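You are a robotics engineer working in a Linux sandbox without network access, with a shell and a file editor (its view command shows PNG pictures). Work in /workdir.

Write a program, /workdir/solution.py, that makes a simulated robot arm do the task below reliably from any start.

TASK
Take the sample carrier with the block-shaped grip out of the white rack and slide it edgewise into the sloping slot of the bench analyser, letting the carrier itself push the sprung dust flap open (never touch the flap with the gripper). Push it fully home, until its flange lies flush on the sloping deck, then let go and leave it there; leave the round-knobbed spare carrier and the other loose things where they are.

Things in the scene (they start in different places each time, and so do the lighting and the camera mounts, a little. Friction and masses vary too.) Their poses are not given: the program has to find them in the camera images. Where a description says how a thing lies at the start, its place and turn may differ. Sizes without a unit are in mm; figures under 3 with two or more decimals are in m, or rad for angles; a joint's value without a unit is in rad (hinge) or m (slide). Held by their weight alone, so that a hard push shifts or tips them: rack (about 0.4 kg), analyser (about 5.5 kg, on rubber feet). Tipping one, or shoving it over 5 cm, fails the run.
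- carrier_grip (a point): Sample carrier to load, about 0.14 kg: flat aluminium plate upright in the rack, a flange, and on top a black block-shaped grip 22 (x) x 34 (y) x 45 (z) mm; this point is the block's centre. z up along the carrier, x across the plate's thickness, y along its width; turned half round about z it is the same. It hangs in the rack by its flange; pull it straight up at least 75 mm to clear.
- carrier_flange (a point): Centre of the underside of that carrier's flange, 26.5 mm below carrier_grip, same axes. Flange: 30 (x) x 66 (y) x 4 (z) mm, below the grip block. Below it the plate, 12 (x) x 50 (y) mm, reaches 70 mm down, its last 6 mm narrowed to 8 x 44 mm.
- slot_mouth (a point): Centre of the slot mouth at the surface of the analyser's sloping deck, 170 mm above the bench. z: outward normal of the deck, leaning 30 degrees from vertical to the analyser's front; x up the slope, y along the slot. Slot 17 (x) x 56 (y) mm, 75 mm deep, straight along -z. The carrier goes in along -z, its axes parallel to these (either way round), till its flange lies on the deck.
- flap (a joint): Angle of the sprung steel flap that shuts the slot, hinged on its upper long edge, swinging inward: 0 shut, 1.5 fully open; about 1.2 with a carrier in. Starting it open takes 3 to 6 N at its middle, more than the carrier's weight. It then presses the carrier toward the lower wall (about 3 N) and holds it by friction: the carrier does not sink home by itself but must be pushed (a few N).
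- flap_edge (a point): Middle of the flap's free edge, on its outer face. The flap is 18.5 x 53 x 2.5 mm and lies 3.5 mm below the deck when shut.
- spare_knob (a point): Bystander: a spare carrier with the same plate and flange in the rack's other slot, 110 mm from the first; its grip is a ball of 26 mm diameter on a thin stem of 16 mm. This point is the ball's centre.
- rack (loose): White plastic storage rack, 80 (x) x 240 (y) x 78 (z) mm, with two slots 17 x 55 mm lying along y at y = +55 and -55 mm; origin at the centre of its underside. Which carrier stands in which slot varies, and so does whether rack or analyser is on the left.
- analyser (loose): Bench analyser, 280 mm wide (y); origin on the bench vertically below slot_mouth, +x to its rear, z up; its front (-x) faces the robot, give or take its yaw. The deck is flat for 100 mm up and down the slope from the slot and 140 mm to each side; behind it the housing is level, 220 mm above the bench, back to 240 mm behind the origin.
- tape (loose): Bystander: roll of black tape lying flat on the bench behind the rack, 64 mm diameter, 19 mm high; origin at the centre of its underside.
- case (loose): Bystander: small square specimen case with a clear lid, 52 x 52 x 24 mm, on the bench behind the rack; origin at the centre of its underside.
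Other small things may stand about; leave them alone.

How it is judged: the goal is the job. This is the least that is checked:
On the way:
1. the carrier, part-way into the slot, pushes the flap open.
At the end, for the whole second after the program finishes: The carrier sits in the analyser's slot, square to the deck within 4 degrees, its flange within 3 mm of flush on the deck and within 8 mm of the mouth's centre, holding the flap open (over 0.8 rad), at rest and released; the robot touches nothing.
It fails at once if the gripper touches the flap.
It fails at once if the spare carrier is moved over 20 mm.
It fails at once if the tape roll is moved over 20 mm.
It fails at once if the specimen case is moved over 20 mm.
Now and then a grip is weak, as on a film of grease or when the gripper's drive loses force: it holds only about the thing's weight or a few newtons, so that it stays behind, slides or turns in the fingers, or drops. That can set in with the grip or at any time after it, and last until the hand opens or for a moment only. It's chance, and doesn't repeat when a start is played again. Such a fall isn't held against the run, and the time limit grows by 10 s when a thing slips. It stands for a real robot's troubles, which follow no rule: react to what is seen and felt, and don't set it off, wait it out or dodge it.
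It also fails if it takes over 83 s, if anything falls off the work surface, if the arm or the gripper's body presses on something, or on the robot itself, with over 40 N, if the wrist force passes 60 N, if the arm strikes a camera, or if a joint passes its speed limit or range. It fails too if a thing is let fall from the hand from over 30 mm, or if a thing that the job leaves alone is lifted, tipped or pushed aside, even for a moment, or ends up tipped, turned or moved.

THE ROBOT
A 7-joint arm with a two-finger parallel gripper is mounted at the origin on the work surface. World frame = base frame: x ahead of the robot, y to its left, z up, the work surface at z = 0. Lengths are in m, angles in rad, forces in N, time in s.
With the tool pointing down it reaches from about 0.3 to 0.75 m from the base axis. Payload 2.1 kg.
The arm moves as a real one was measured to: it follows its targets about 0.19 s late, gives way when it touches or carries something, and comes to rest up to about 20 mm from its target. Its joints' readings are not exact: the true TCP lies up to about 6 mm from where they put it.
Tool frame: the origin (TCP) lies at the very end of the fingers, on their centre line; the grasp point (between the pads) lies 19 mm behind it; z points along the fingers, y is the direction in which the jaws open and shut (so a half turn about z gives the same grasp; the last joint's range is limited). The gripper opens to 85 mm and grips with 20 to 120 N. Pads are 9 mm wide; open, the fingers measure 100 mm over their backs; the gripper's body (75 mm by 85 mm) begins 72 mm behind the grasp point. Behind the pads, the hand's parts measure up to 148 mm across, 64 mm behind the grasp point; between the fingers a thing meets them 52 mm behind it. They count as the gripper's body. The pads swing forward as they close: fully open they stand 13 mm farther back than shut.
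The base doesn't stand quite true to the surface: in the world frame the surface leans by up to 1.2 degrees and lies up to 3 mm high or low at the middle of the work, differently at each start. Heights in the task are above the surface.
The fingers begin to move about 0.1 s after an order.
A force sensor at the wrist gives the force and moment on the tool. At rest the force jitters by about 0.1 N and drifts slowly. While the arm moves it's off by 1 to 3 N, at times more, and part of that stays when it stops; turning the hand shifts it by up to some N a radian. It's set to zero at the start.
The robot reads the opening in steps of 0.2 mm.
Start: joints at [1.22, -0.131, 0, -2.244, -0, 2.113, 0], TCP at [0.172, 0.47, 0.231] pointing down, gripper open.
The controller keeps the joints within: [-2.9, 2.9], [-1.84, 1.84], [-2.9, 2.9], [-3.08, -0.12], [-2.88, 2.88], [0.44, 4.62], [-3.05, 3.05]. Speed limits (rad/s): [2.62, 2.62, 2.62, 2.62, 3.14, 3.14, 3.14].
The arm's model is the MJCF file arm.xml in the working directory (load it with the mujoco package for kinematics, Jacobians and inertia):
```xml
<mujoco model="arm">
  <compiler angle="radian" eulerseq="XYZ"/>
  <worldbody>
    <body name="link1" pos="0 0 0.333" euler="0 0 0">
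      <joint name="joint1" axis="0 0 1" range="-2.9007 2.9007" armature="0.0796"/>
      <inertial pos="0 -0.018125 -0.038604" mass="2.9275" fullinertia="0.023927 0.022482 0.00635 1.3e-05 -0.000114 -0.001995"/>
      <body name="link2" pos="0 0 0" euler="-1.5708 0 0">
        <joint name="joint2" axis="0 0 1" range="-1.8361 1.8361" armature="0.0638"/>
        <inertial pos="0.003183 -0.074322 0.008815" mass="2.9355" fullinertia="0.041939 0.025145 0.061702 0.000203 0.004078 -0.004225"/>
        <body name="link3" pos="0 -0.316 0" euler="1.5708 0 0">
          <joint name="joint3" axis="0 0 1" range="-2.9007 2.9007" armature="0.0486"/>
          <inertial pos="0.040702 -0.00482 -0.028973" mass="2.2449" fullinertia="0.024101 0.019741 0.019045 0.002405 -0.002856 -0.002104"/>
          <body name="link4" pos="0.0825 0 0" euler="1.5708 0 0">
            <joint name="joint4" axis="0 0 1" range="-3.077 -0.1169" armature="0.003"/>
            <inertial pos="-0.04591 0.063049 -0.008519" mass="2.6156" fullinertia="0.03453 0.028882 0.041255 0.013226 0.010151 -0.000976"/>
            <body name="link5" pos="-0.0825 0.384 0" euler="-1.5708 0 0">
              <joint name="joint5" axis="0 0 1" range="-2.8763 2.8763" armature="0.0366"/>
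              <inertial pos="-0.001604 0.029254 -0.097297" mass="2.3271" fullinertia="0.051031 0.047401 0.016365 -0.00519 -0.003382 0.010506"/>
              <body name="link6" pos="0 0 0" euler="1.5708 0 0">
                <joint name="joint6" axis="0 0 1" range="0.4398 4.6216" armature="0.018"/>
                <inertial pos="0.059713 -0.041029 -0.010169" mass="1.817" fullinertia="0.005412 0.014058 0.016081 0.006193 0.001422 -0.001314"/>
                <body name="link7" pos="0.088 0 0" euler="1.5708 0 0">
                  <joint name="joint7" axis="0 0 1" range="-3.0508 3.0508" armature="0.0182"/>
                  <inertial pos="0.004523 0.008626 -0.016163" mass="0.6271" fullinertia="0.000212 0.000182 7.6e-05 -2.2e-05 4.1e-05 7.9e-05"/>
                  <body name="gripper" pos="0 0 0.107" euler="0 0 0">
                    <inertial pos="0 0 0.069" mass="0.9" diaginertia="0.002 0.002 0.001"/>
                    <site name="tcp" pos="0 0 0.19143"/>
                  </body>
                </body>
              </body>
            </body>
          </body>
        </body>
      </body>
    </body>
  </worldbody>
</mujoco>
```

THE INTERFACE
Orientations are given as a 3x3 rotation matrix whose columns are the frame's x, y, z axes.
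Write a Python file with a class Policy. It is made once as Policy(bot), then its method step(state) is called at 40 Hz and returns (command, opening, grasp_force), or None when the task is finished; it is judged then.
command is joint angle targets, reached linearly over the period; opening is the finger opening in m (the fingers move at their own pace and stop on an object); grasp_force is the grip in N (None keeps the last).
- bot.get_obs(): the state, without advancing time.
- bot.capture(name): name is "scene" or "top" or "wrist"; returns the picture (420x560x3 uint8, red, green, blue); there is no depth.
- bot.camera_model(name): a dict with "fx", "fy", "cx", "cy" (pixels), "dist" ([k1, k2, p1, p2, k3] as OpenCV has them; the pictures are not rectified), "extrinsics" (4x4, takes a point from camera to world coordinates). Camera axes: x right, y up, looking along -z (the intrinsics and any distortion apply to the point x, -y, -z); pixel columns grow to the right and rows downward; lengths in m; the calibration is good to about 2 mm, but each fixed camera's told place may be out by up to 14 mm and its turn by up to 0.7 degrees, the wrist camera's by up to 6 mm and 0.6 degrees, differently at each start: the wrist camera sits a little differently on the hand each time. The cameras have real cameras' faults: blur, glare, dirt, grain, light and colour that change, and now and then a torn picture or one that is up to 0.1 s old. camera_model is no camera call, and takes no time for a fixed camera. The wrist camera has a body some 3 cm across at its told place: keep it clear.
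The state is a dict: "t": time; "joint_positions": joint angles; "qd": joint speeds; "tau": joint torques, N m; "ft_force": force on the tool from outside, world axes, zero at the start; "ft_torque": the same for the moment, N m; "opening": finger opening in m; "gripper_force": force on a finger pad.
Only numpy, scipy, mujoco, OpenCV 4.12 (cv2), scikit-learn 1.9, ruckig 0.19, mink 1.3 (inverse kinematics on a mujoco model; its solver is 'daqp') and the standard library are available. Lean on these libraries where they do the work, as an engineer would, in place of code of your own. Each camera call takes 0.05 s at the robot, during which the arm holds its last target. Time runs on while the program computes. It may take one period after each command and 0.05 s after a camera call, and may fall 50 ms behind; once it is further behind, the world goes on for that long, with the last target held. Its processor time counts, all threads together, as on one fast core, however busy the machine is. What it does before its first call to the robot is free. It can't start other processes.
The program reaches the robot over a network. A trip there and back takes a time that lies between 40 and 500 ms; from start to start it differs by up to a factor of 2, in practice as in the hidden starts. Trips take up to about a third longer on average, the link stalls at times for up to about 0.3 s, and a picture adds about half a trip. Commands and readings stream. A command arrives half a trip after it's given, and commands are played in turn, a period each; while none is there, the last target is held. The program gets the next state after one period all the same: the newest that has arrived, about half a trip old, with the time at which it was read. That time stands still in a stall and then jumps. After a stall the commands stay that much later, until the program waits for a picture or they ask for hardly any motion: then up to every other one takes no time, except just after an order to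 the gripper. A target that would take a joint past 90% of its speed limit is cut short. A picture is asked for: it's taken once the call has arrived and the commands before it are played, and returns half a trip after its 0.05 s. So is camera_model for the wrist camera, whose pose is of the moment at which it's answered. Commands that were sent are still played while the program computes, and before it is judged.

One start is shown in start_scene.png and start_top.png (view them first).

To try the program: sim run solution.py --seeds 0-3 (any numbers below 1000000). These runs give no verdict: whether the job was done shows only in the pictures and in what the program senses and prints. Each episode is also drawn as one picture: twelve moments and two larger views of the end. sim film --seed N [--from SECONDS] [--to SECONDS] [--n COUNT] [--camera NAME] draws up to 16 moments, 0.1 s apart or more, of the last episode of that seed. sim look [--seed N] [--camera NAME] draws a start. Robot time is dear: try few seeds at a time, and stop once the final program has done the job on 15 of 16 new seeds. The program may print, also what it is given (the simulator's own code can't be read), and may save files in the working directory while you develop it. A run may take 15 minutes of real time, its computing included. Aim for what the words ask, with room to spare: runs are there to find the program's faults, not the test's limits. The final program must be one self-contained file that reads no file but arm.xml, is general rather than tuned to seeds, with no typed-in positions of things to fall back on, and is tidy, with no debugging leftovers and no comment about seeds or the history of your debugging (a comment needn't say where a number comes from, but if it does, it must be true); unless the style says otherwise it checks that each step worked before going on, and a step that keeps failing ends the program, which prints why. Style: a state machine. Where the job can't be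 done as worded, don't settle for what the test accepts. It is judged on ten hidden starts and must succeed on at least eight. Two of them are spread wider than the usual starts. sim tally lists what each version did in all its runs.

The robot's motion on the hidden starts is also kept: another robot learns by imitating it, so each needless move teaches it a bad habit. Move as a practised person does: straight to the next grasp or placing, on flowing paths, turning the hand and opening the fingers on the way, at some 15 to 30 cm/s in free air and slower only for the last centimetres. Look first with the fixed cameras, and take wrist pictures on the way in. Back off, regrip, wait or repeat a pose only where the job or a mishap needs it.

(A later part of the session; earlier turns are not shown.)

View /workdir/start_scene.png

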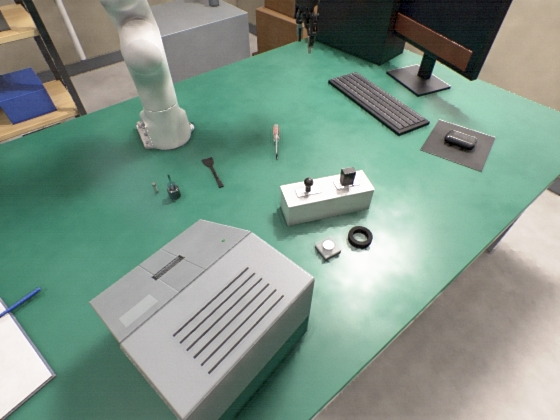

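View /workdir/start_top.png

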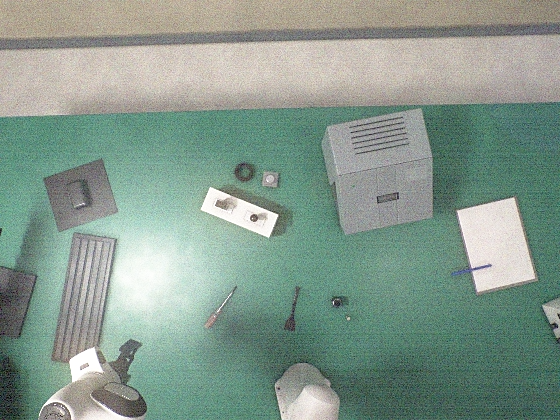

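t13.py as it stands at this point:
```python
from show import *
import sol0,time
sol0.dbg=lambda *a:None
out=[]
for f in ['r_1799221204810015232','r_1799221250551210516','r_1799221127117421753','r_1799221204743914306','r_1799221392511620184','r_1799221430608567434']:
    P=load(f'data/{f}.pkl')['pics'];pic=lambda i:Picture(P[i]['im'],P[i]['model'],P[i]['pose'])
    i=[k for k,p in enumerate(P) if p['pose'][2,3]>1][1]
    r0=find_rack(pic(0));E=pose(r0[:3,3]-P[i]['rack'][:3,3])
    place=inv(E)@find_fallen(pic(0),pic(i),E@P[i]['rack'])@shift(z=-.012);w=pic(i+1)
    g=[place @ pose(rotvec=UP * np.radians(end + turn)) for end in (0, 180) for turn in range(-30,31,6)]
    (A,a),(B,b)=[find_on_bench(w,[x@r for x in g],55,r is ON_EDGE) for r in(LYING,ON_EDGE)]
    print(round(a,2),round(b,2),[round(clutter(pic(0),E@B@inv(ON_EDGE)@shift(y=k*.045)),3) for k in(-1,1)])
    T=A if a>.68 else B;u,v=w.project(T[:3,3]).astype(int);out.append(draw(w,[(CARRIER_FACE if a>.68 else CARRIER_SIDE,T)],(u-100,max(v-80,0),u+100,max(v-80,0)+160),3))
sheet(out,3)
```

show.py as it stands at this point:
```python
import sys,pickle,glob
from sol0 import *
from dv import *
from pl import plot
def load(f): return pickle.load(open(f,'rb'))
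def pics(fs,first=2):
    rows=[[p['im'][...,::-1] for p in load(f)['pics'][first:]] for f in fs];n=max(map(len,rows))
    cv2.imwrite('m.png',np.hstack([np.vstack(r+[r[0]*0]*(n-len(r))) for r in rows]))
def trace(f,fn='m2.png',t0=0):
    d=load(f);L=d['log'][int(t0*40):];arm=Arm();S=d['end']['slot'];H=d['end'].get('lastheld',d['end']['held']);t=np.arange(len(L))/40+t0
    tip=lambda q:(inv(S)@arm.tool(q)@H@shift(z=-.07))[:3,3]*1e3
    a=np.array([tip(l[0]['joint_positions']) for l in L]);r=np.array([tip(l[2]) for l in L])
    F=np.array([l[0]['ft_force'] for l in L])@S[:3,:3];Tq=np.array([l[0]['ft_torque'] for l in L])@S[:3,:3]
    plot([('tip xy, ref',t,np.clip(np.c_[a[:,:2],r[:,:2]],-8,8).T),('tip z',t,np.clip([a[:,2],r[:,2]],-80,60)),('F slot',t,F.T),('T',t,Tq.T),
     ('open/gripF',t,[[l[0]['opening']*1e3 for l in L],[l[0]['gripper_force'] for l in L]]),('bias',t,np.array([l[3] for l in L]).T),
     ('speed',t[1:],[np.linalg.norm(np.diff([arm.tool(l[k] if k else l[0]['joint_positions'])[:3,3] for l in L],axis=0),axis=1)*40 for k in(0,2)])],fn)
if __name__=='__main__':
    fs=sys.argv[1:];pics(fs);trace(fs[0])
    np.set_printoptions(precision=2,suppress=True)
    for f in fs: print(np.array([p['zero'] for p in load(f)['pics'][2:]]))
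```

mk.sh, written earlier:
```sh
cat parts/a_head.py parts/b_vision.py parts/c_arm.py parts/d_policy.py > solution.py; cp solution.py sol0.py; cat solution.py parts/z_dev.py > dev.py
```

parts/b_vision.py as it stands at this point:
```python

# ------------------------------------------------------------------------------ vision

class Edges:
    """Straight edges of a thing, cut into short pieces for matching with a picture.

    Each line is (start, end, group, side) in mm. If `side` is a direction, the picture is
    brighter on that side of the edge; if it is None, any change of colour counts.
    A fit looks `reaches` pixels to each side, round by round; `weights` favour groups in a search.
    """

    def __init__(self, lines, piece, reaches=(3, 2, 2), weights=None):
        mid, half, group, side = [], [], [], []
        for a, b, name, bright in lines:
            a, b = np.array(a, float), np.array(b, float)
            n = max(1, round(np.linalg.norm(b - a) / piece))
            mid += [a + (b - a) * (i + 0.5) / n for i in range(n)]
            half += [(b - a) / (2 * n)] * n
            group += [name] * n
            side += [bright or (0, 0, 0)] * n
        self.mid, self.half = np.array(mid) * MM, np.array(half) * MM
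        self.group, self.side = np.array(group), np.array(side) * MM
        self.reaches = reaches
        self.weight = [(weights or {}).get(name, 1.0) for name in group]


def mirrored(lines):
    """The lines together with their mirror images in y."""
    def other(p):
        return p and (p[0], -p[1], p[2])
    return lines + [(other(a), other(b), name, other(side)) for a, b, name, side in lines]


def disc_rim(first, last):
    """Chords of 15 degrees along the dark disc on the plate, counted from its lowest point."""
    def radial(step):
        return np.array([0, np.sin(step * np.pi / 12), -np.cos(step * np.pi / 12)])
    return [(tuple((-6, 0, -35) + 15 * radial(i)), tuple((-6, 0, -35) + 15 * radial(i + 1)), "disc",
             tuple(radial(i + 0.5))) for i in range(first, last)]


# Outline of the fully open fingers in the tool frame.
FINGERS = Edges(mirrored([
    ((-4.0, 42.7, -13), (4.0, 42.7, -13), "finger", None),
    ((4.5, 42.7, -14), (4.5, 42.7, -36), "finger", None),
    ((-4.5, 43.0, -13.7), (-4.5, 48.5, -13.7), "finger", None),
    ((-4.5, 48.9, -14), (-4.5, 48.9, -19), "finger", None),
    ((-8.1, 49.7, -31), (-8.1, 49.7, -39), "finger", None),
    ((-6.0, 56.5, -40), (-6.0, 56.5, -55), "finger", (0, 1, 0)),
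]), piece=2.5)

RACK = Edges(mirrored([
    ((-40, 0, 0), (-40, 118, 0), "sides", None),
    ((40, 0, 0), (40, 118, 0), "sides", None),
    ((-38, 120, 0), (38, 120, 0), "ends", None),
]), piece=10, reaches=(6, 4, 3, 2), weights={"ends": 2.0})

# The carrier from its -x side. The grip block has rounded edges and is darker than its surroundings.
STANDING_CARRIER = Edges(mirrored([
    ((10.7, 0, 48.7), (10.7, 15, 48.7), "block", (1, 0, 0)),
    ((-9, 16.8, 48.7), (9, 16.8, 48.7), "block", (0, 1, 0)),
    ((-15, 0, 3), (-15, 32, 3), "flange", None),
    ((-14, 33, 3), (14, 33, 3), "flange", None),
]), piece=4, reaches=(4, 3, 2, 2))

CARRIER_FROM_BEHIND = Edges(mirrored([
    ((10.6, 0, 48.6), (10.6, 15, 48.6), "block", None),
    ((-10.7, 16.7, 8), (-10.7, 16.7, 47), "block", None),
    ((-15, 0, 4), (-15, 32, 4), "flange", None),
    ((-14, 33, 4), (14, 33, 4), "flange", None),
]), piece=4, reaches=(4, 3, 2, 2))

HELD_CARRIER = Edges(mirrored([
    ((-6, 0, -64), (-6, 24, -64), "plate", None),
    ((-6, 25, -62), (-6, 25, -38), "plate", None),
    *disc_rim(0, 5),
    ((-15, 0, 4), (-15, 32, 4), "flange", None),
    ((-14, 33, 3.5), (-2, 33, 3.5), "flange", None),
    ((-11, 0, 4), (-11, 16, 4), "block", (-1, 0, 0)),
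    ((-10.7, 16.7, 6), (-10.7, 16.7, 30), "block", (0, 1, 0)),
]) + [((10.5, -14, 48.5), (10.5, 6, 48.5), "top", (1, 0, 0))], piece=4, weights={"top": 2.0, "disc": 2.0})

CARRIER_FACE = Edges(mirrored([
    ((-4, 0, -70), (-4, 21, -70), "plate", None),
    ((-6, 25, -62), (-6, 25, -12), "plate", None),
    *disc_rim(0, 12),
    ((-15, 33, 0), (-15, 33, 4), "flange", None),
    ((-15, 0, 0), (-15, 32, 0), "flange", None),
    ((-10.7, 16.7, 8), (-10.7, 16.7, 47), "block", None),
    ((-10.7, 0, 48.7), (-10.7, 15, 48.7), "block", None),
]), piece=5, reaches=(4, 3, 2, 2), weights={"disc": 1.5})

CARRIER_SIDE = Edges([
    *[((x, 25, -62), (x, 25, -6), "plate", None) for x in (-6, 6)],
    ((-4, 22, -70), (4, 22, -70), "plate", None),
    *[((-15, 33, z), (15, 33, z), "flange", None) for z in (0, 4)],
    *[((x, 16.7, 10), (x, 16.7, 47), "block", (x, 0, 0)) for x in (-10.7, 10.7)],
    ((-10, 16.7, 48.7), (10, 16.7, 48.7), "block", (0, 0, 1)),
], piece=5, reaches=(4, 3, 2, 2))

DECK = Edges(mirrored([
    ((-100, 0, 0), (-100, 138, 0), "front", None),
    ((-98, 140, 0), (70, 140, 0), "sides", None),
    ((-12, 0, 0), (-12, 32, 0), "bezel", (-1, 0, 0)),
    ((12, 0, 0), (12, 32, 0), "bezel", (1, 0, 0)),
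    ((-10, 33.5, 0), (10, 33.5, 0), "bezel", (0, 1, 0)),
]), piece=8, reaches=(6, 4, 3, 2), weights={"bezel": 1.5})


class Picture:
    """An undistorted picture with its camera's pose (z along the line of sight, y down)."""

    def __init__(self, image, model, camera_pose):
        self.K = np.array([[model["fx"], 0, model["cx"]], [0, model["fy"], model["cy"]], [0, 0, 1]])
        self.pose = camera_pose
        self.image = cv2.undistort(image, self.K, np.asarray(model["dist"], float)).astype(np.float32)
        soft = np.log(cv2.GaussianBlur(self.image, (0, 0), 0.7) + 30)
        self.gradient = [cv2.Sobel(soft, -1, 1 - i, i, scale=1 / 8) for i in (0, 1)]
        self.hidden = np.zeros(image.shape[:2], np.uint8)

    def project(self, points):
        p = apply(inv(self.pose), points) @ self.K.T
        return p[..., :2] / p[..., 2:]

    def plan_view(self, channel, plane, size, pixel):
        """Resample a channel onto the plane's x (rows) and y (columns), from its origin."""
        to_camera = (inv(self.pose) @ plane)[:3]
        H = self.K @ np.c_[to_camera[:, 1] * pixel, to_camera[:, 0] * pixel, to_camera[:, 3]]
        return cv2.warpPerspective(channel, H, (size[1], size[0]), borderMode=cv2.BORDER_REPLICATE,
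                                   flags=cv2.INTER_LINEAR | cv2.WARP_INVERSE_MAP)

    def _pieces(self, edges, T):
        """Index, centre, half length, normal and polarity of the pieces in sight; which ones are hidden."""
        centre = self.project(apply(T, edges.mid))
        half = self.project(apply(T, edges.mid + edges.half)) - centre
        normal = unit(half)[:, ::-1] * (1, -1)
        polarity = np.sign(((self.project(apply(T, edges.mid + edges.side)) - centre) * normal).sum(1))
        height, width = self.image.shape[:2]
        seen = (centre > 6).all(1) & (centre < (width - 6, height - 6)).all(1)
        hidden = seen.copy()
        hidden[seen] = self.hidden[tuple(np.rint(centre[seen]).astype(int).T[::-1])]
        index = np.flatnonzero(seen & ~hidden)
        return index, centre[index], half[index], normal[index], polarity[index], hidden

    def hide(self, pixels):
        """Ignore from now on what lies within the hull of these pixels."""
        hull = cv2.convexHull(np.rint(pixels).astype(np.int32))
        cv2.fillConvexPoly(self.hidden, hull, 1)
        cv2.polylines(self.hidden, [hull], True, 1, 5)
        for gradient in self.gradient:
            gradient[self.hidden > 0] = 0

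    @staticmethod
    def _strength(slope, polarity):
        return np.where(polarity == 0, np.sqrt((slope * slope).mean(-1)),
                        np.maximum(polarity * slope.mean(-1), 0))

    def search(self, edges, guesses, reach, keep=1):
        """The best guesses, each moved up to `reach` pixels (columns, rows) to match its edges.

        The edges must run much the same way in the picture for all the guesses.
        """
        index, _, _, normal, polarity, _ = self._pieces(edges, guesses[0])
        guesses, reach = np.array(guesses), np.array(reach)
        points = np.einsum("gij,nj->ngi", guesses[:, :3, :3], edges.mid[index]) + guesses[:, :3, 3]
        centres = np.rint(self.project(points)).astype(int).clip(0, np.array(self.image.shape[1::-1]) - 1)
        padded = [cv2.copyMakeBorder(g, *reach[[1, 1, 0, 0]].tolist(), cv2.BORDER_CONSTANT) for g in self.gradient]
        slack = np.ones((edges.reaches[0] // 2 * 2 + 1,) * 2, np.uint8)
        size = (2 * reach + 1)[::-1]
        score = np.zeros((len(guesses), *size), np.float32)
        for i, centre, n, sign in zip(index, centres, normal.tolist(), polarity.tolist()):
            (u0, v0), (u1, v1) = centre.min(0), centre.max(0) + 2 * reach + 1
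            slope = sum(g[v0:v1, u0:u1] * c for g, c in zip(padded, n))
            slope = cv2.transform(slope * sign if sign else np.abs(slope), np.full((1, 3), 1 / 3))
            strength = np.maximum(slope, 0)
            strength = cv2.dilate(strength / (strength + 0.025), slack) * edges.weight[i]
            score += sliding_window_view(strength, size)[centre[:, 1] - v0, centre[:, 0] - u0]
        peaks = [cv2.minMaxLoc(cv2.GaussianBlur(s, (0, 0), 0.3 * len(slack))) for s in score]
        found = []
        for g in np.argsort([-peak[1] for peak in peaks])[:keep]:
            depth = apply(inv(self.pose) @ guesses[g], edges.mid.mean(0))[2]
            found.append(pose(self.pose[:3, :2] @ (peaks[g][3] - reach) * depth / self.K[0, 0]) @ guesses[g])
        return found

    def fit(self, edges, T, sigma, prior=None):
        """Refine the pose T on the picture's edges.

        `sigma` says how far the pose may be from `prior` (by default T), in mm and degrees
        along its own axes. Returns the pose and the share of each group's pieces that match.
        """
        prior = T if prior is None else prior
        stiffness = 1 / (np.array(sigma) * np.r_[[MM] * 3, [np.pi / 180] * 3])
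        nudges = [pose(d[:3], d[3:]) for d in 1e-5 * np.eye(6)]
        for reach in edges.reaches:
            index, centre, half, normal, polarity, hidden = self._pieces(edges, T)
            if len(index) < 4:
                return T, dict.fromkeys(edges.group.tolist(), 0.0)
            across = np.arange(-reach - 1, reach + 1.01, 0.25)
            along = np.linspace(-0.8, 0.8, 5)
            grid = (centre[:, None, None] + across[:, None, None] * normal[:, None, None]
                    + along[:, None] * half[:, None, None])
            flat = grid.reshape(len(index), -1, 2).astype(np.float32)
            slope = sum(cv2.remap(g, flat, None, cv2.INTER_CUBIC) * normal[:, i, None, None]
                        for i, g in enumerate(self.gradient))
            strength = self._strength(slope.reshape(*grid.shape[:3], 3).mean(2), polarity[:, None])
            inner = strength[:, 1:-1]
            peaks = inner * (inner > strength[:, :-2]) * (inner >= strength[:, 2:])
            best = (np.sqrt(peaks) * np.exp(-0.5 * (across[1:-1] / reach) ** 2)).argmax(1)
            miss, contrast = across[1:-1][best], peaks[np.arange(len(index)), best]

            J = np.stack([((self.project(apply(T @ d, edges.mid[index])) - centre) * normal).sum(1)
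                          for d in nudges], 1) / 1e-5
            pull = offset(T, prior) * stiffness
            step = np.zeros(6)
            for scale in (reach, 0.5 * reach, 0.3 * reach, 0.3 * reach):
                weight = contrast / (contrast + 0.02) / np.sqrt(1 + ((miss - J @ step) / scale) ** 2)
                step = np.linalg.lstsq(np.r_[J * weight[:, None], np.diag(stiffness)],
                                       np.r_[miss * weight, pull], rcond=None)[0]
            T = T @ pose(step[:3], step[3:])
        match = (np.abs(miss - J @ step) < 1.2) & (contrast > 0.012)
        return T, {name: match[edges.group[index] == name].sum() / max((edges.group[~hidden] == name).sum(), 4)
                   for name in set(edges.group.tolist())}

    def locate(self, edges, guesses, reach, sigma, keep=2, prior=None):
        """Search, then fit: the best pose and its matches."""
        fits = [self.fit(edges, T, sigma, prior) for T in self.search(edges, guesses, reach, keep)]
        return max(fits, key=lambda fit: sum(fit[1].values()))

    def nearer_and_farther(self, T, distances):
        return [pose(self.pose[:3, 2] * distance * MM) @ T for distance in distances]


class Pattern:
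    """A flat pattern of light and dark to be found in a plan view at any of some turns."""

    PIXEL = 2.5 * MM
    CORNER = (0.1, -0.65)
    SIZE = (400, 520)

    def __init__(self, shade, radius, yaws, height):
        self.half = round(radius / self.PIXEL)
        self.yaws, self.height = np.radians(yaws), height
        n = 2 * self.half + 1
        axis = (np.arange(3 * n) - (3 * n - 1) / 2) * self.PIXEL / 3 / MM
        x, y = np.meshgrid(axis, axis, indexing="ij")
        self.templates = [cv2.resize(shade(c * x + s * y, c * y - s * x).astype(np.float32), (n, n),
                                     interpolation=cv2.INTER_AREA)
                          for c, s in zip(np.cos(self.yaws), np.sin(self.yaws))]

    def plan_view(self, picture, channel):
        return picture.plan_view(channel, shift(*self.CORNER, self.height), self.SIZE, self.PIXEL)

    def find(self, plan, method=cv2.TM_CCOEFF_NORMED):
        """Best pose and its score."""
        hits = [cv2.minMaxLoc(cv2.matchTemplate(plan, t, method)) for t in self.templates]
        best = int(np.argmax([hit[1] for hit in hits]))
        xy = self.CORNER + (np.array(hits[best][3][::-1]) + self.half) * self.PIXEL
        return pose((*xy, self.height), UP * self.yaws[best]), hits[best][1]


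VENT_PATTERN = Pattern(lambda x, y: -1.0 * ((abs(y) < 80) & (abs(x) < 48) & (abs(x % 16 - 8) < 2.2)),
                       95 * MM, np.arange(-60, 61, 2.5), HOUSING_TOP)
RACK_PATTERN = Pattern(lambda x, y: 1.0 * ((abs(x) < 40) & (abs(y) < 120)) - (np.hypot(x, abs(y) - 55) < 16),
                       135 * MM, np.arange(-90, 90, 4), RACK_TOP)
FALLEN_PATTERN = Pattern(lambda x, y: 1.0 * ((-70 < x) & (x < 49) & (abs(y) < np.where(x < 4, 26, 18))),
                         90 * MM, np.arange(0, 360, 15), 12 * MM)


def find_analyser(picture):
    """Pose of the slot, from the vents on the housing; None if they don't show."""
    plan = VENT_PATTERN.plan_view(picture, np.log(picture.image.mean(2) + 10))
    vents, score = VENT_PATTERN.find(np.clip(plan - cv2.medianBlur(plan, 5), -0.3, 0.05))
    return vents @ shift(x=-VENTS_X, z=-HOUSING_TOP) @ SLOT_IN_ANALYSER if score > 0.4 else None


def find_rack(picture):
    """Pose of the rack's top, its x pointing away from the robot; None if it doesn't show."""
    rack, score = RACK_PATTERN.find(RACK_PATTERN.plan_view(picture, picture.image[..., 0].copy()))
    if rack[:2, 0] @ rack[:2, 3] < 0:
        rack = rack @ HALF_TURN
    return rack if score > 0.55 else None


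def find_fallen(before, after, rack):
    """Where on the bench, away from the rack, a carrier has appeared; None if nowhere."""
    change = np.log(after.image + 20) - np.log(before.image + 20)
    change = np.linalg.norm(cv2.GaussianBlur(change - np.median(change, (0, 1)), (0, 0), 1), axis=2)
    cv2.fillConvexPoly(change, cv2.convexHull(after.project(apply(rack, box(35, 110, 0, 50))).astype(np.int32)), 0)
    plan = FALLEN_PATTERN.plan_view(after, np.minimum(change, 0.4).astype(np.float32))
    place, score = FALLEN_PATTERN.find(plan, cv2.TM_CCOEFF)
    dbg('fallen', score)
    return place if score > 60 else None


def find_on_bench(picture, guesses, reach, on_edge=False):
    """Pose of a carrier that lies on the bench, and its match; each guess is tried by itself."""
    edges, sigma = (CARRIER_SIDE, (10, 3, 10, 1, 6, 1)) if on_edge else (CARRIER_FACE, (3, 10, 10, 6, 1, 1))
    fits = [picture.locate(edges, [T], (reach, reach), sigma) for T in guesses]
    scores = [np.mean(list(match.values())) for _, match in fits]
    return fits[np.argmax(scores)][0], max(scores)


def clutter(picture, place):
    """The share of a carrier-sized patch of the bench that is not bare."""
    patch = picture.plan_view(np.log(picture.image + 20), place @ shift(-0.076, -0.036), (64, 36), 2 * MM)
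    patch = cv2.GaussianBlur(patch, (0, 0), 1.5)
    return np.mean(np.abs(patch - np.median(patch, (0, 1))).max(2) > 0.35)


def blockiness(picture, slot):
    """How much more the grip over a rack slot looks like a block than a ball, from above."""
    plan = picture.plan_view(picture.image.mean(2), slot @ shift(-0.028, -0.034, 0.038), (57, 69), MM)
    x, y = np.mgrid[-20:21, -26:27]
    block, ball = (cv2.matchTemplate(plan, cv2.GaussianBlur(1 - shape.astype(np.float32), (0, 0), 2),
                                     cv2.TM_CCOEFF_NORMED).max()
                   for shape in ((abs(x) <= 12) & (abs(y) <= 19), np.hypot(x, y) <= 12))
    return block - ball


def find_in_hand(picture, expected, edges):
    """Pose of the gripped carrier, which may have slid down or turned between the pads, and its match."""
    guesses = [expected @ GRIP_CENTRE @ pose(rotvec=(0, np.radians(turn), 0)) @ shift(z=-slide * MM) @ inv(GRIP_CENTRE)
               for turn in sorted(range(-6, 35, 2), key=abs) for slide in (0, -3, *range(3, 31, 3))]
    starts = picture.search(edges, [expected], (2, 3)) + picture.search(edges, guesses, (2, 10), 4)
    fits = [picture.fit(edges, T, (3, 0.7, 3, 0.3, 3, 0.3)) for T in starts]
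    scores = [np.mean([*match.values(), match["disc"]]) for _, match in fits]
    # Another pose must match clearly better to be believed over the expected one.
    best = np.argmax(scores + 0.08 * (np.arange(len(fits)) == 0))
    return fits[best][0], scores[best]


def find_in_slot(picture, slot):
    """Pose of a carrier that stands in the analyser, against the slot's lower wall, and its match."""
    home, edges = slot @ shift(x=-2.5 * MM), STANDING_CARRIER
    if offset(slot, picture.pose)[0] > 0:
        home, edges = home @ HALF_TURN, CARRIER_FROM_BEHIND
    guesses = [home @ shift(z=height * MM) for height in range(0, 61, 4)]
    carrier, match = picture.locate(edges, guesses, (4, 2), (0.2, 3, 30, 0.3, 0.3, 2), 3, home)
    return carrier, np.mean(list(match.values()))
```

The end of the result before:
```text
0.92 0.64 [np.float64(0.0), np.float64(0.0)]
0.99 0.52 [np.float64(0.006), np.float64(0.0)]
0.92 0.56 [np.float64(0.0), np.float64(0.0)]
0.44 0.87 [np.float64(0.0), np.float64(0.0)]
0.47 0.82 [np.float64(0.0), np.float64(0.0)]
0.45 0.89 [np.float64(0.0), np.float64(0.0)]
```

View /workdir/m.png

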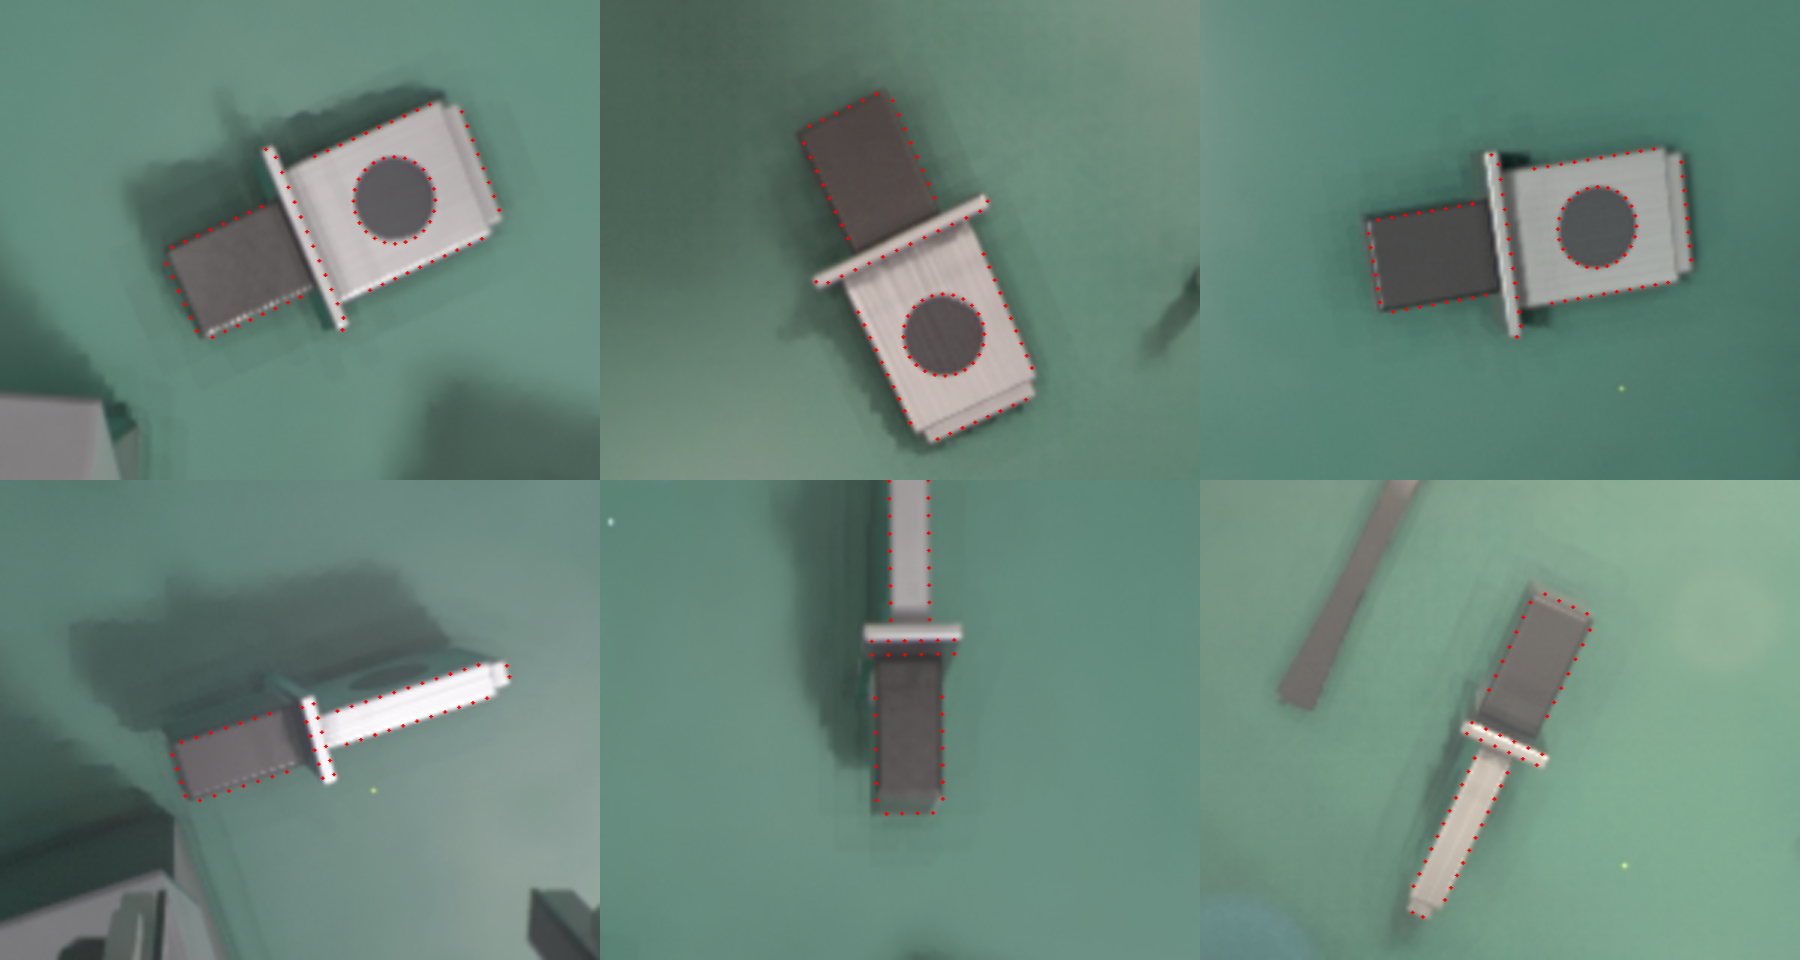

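```bash
cd /workdir; sed -i 's/.max(2) > 0.35)/.max(2) > 0.2)/' parts/b_vision.py; sh mk.sh; python t13.py; . ./inj.sh; inj 'd<0.27' 14 .04 22,24;  inj 'd<0.14' 14 .04 26,27
```

```text
0.92 0.64 [np.float64(0.0), np.float64(0.0)]
0.99 0.52 [np.float64(0.024), np.float64(0.0)]
0.92 0.56 [np.float64(0.0), np.float64(0.0)]
0.44 0.87 [np.float64(0.0), np.float64(0.0)]
0.47 0.82 [np.float64(0.0), np.float64(0.0)]
0.45 0.89 [np.float64(0.065), np.float64(0.115)]
seed 22: ran (24.87 s, 2.99 s of it while the program computed)
  peaks (forces smoothed over 0.04 s; joint_speed as a share of its limit): {'wrist_N': 5.55, 'joint_speed': 0.4}
    6.8 grasp [ 1.18  0.25 -2.03  0.03  0.22 -0.02] 0.032 79.396
    9.9 s: the carrier slipped out of the fingers; next: search.
    13.6 fallen 168.12
    17.8 lying [-10.04  39.89 -11.74 -15.15  -0.16   2.34] 0.322
    17.8 lying [24.43  4.45 11.    0.01 -8.66 -1.49] 0.426
    17.8 s: the fallen carrier can't be made out; next: inspect.
    19.6 lying [-14.48  32.67 -32.41 164.06  -0.68 -22.61] 0.346
    19.6 lying [ 48.05  14.55 -28.28  -0.03 178.56  21.98] 0.356
    19.6 s: the fallen carrier can't be made out; next: inspect.
    21.1 lying [ -9.77  35.16 -10.77 -10.95   0.04   1.53] 0.325
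    21.1 lying [ 34.48  12.3  -26.64  -0.1   10.91   1.48] 0.444
    21.1 s: the fallen carrier can't be made out; next: inspect.
    22.7 lying [-16.43  42.75 -33.86 174.97   0.68 -24.5 ] 0.361
    22.7 lying [18.11  2.94 13.01  0.02  5.66  0.75] 0.454
    22.7 s: the fallen carrier can't be made out; next: inspect.
    Stopped: inspect keeps failing; the last trouble: the fallen carrier can't be made out.
    /workdir/data/r_1799221539072472289.pkl
seed 24: ran (19.86 s, 0.89 s of it while the program computed)
  peaks (forces smoothed over 0.04 s; joint_speed as a share of its limit): {'wrist_N': 6.23, 'joint_speed': 0.32}
    6.6 grasp [ 0.74 -0.14 -0.96  0.08  0.1   0.  ] 0.032 79.322
    9.6 s: the carrier slipped out of the fingers; next: search.
    13.5 fallen 244.46
    17.8 lying [ 2.36 10.95 10.51 15.81  0.06 -2.47] 0.343
    17.8 lying [-17.18   6.8  -20.65  -0.74 171.97  20.63] 0.954
    17.8 topple {-1: 0.16, 1: 0.12} 0.139
    Stopped: the fallen carrier stands on its edge with no room to tip it over.
    /workdir/data/r_1799221538983318754.pkl
seed 22 drawn, picture: /workdir/pics/film_45_22.png
seed 24 drawn, picture: /workdir/pics/film_45_24.png
2 run
seed 26: ran (19.71 s, 0.74 s of it while the program computed)
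  peaks (forces smoothed over 0.04 s; joint_speed as a share of its limit): {'wrist_N': 5.36, 'joint_speed': 0.35}
    8.0 grasp [ 0.81  0.01 -1.68  0.01  0.17 -0.03] 0.032 79.241
    11.5 s: the carrier slipped out of the fingers; next: search.
    14.4 fallen 236.259
    17.9 lying [-0.85 -0.06 -2.36  2.21  0.32 -1.25] 0.989
    17.9 slant 0.107 [0.0, 1.0, 1.0, 1.0]
    17.9 slant 0.104 [0.0, 1.0, 1.0, 1.0]
    17.9 slant 0.105 [0.0, 1.0, 1.0, 1.0]
    Stopped: the fallen carrier lies where the hand can't get at it.
    /workdir/data/r_1799221576720695105.pkl
seed 27: stopped at 36.21 s: the arm or the gripper's body pressed on something with over 40 N (36.21 s, 0.74 s of it while the program computed)
  peaks (forces smoothed over 0.04 s; joint_speed as a share of its limit): {'wrist_N': 10.95, 'joint_speed': 0.47}
    6.8 grasp [ 0.97 -0.64 -1.48  0.19  0.04 -0.08] 0.032 79.307
    11.1 s: the carrier slipped out of the fingers; next: search.
    15.2 fallen 222.606
    20.1 lying [   3.79   -0.14  -23.84 -171.72    1.16   24.14] 0.978
    20.1 slant 0.154 [1.0, 1.0, 0.0, 0.0]
    20.1 slant 0.144 [1.0, 1.0, 0.0, 0.0]
    20.1 slant 0.152 [1.0, 1.0, 1.0, 1.0]
    24.2 lying [ 1.91 -2.42  1.8  -1.01  0.31 -1.03] 0.957
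    26.0 grasp [-0.2   0.58  0.63 -0.01  0.06 -0.1 ] 0.031 82.167
    27.2 s: the carrier slipped out of the fingers; next: search.
    31.3 fallen 213.563
seed 26 drawn, picture: /workdir/pics/film_47_26.png
seed 27 drawn, picture: /workdir/pics/film_47_27.png
2 run
```

View /workdir/pics/film_47_27.png

```bash
cd /workdir; python - <<'E'
from show import *
np.set_printoptions(precision=3,suppress=True)
out=[]
for f in ['r_1799221539072472289','r_1799221538983318754','r_1799221576720695105']:
    d=load(f'data/{f}.pkl');P=d['pics'];i=[k for k,p in enumerate(P) if p['pose'][2,3]>1][1];out+=[P[i]['im'][...,::-1],P[i+1]['im'][...,::-1]];print(d['end']['carrier'])
sheet(out,2)
E
sim film --seed 27 --from 24 --to 28 --n 8; sim film --seed 27 --from 33 --to 36.3 --n 8
```

View /workdir/m.png

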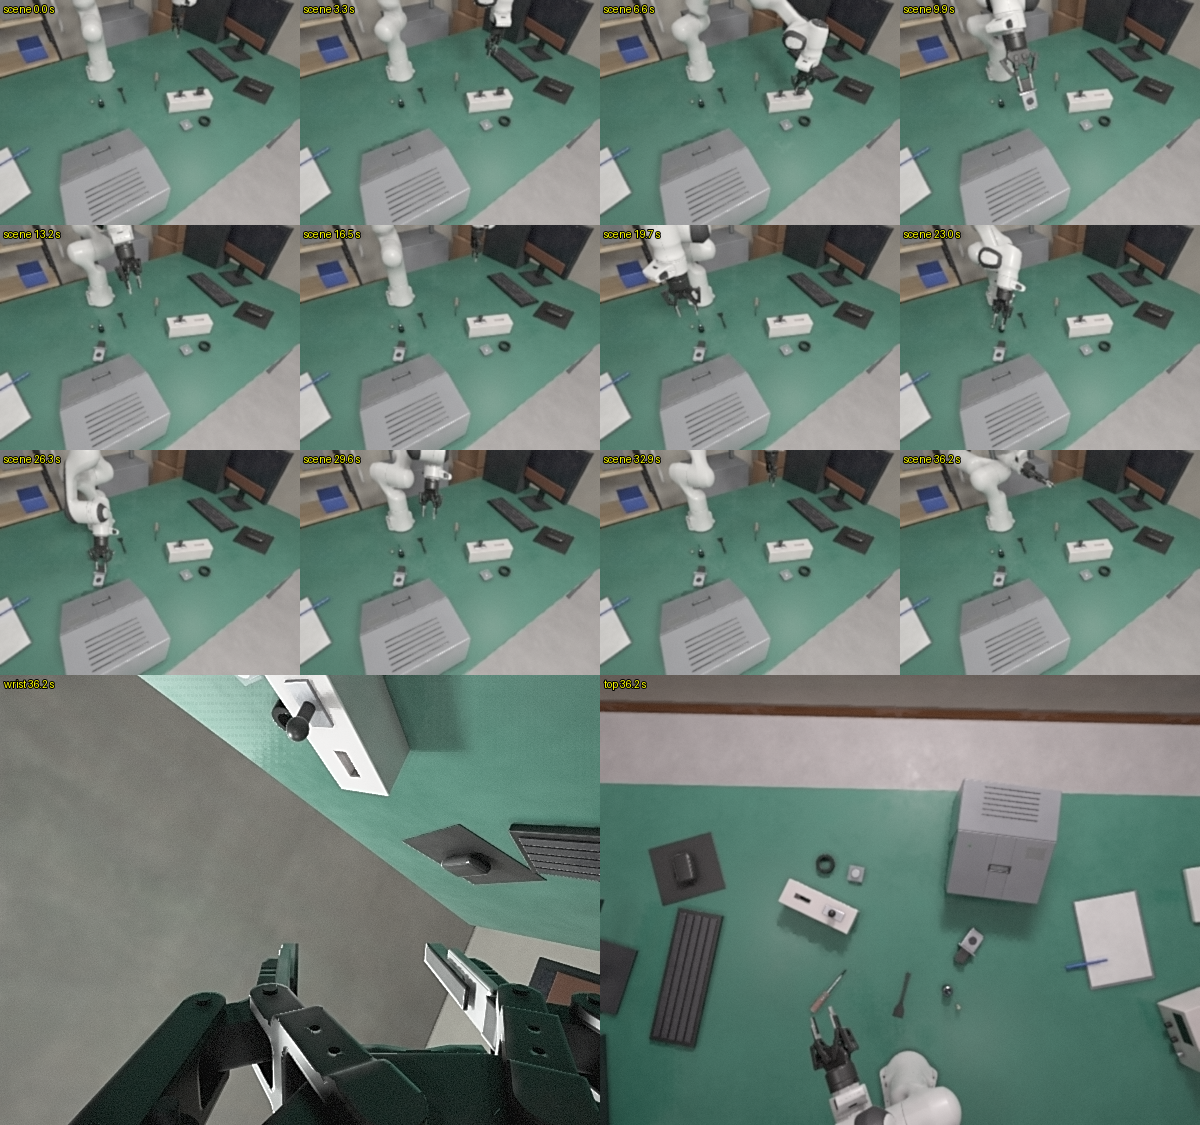

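```text
[[ 0.954 -0.301  0.     0.643]
 [ 0.301  0.954  0.005  0.141]
 [-0.002 -0.004  1.     0.078]
 [ 0.     0.     0.     1.   ]]
[[ 0.119 -0.115  0.986  0.263]
 [ 0.993  0.023 -0.117 -0.063]
 [-0.009  0.993  0.117  0.043]
 [ 0.     0.     0.     1.   ]]
[[-0.123 -0.298 -0.947  0.325]
 [ 0.055 -0.954  0.294  0.123]
 [-0.991 -0.016  0.134  0.018]
 [ 0.     0.     0.     1.   ]]
picture: /workdir/pics/part_0_27.png
picture: /workdir/pics/part_1_27.png
```

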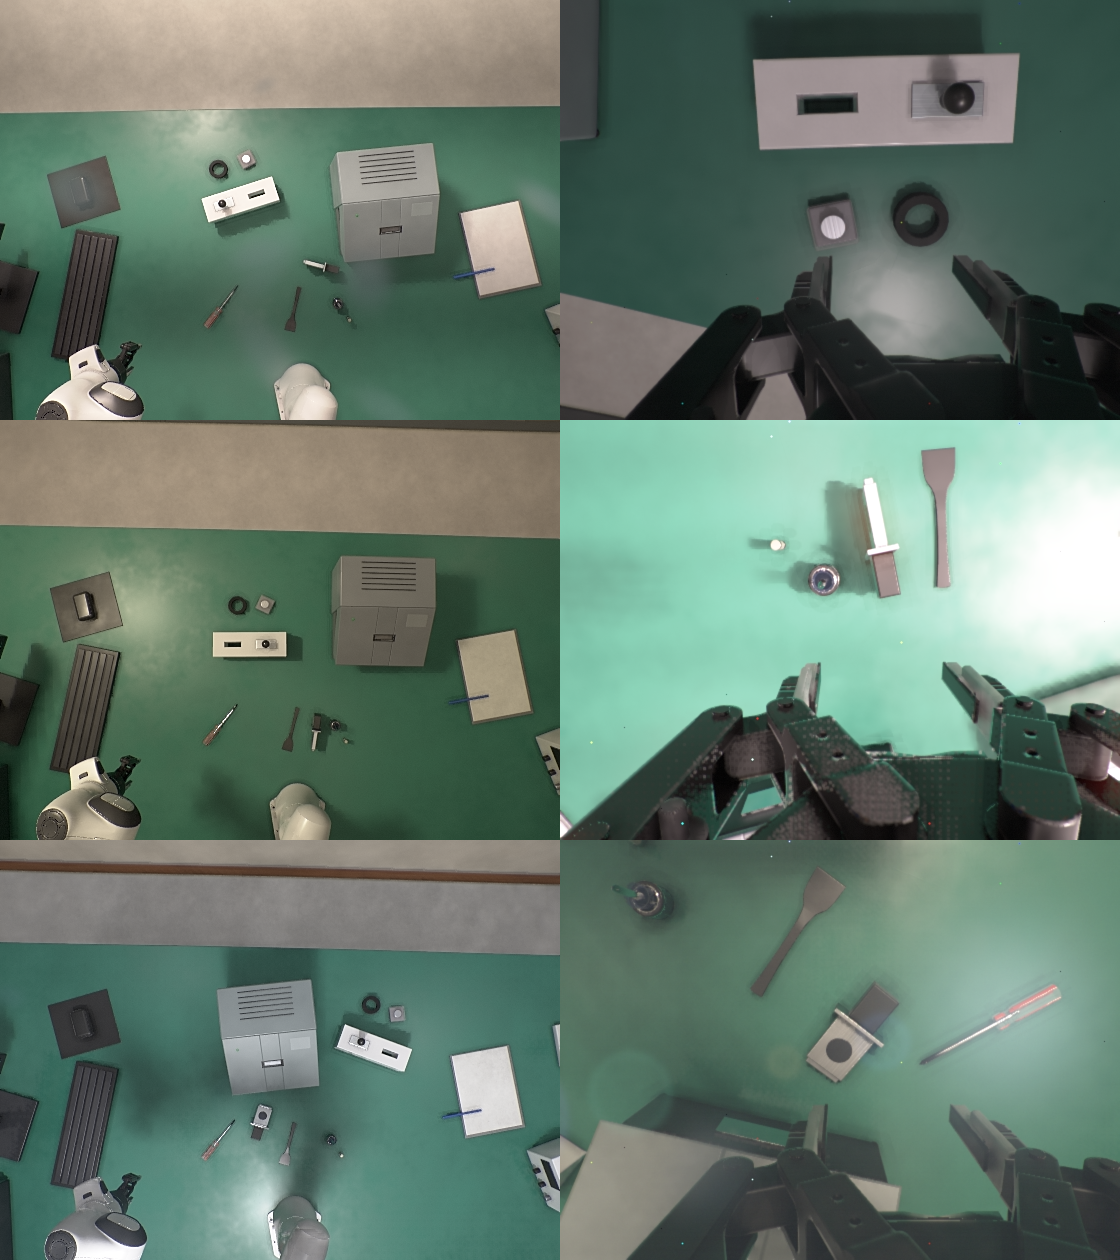

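View /workdir/pics/part_0_27.png

```bash
cd /workdir; cat > t14.py <<'E'
from show import *
import sol0
from collections import Counter
np.set_printoptions(precision=2,suppress=True,linewidth=170,legacy='1.25')
sol0.dbg=lambda *a:None
e=load('data/r_1799220898094359894.pkl')['end']
rng=np.random.default_rng(1);C=Counter()
for k in range(120):
    p=Policy(None);p.mount=e['mount'];arm=p.arm;q0=np.array([1.22,-.131,0,-2.244,0,2.113,0]);p.q=q0
    p.rack,p.side=e['rack'],e['side'];an=np.array([rng.uniform(.42,.64),-rng.uniform(.12,.3),0]);p.slot=pose(an,UP*rng.uniform(-.3,.3))@SLOT_IN_ANALYSER
    spot=pose(an+(-rng.uniform(.18,.28),rng.uniform(-.1,.25),0),UP*rng.uniform(-3.14,3.14));car=spot@LYING
    def go(path,name):
        m=path.motion(arm,p.q);p.q=m[-1,0]
        tilt=max(np.degrees(np.arccos(-arm.tool(q)[2,2])) for q in m[:,0])
        far=0 if path.posture is None else abs(p.q-path.posture).max()
        if tilt>55 or far>.4 or abs(m[:,0,4]).max()>2: print(k,name,'tilt',round(tilt),m[0,0],p.q,path.posture);raise Failure('ugly')
    def insp():
        x,y=spot[:2,3]*max(1,.32/np.linalg.norm(spot[:2,3]));go(p.sweep(p.path(),pose((x,y,.26),UP*np.arctan2(y,x))@FLIP,UP,.05,True),'insp')
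    try:
        st='insp';insp();st='choose'
        if hasattr(p,'choose_grip'): p.carrier=car;g=p.choose_grip()
        else:
          for p.grip in SLANTED_GRIPS:
            g=car@p.grip@shift(z=-.06);way=[g,car@p.grip];ends=[p.slot@shift(z=z)@HALF_TURN@p.grip for z in(0,.115)]
            if p.clearance(way).min()>.008 and all(arm.posture(T) is not None for T in way+ends):break
          else: raise Failure('none')
        st='pre';go(p.sweep(p.path(),g,-g[:3,2],.03),st);st='grasp';go(p.path().line(car@p.grip,.1),st);qg=p.q
        st='park';go(p.sweep(p.path(),arm.tool(q0),UP,.05,True),st);st='insp2';insp()
        p.q=qg;p.held=inv(p.grip);st='carry';path=p.path();path.line(shift(z=.085)@path.poses[0],.16);go(p.sweep(path,p.over(p.slot,-.045),p.slot[:3,2],.035,True),st)
        st='ins';go(p.path().line(p.over(p.slot,.074),.06),st);C['ok']+=1
    except Failure as x: C[st+' '+str(x)]+=1
print(C)
E
python t14.py
```

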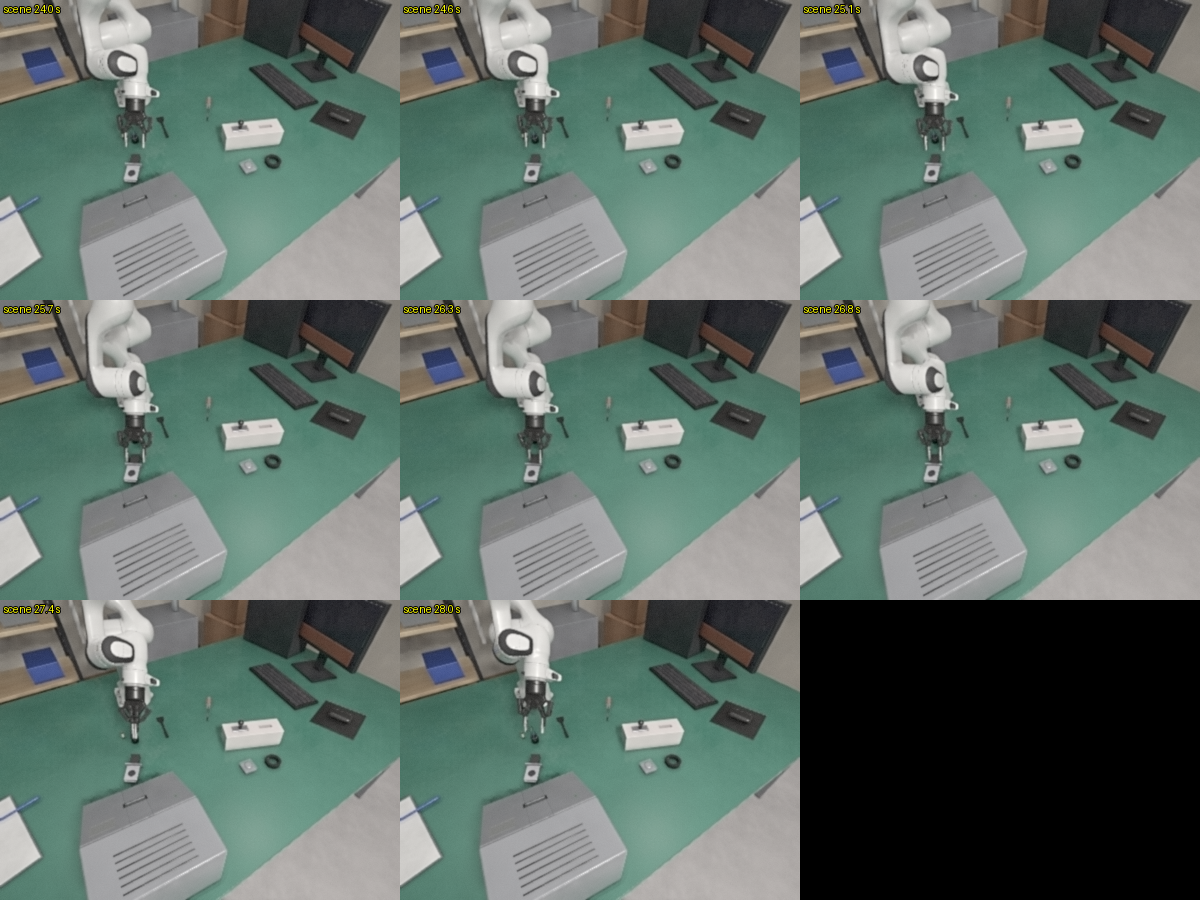

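```text
8 pre tilt 28 [-1.   -0.61 -0.   -2.6  -0.    1.99  0.  ] [-1.39 -0.35  0.3  -2.98 -2.32  3.18 -0.65] [-1.48 -0.41  1.19 -3.02  2.21  3.15  1.91]
12 grasp tilt 27 [-0.06 -0.16 -0.15 -2.86 -1.73  2.98 -1.16] [-0.06  0.12 -0.13 -2.66 -2.18  2.98 -0.66] None
22 pre tilt 27 [-0.38 -0.45 -0.   -2.47 -0.    2.03  0.  ] [ 0.23 -0.33 -0.89 -2.96 -2.01  2.95 -1.35] [ 0.23 -0.33 -0.89 -2.96 -2.01  2.95 -1.35]
27 pre tilt 28 [-0.54 -0.46 -0.   -2.48 -0.    2.03  0.  ] [-1.07 -0.32  0.8  -2.97  2.    2.96  1.3 ] [-1.07 -0.32  0.8  -2.97  2.    2.96  1.31]
39 pre tilt 27 [-0.09 -0.58 -0.   -2.58 -0.    2.    0.  ] [ 0.1  -0.33 -0.03 -3.02  2.12  3.12  0.95] [ 0.1  -0.33 -0.02 -3.02  2.12  3.11  0.96]
55 pre tilt 37 [-0.69 -0.63 -0.   -2.61 -0.    1.98  0.  ] [-1.32 -0.68  1.83 -3.02  2.4   3.12  2.4 ] [-1.32 -0.68  1.84 -3.02  2.39  3.12  2.41]
66 grasp tilt 27 [ 0.29 -0.3  -0.37 -3.01 -1.85  2.96 -1.18] [ 0.44  0.04 -0.41 -2.77 -2.41  2.98 -0.47] None
86 grasp tilt 27 [-0.34 -0.18 -0.2  -2.89 -1.76  2.98 -1.15] [-0.32  0.11 -0.18 -2.68 -2.24  2.99 -0.61] None
89 grasp tilt 27 [-0.09 -0.46 -1.33 -2.91 -1.97  2.85 -1.63] [ 0.42 -0.62 -1.83 -2.78 -2.21  2.68 -1.48] None
93 pre tilt 37 [-0.64 -0.69 -0.   -2.65 -0.    1.97  0.  ] [-1.21 -0.65  1.77 -3.02  2.6   3.17  2.18] [-1.21 -0.65  1.77 -3.02  2.59  3.17  2.18]
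115 pre tilt 28 [-0.99 -0.57 -0.   -2.57 -0.    2.    0.  ] [-1.12 -0.33  0.43 -3.01  2.21  3.08  1.13] [-1.13 -0.33  0.44 -3.02  2.21  3.08  1.15]
Counter({'ok': 63, 'choose none': 29, "park a pose is out of the arm's reach": 17, 'pre ugly': 7, 'grasp ugly': 4})
/workdir/t14.py:14: RuntimeWarning: invalid value encountered in arccos
  tilt=max(np.degrees(np.arccos(-arm.tool(q)[2,2])) for q in m[:,0])
```

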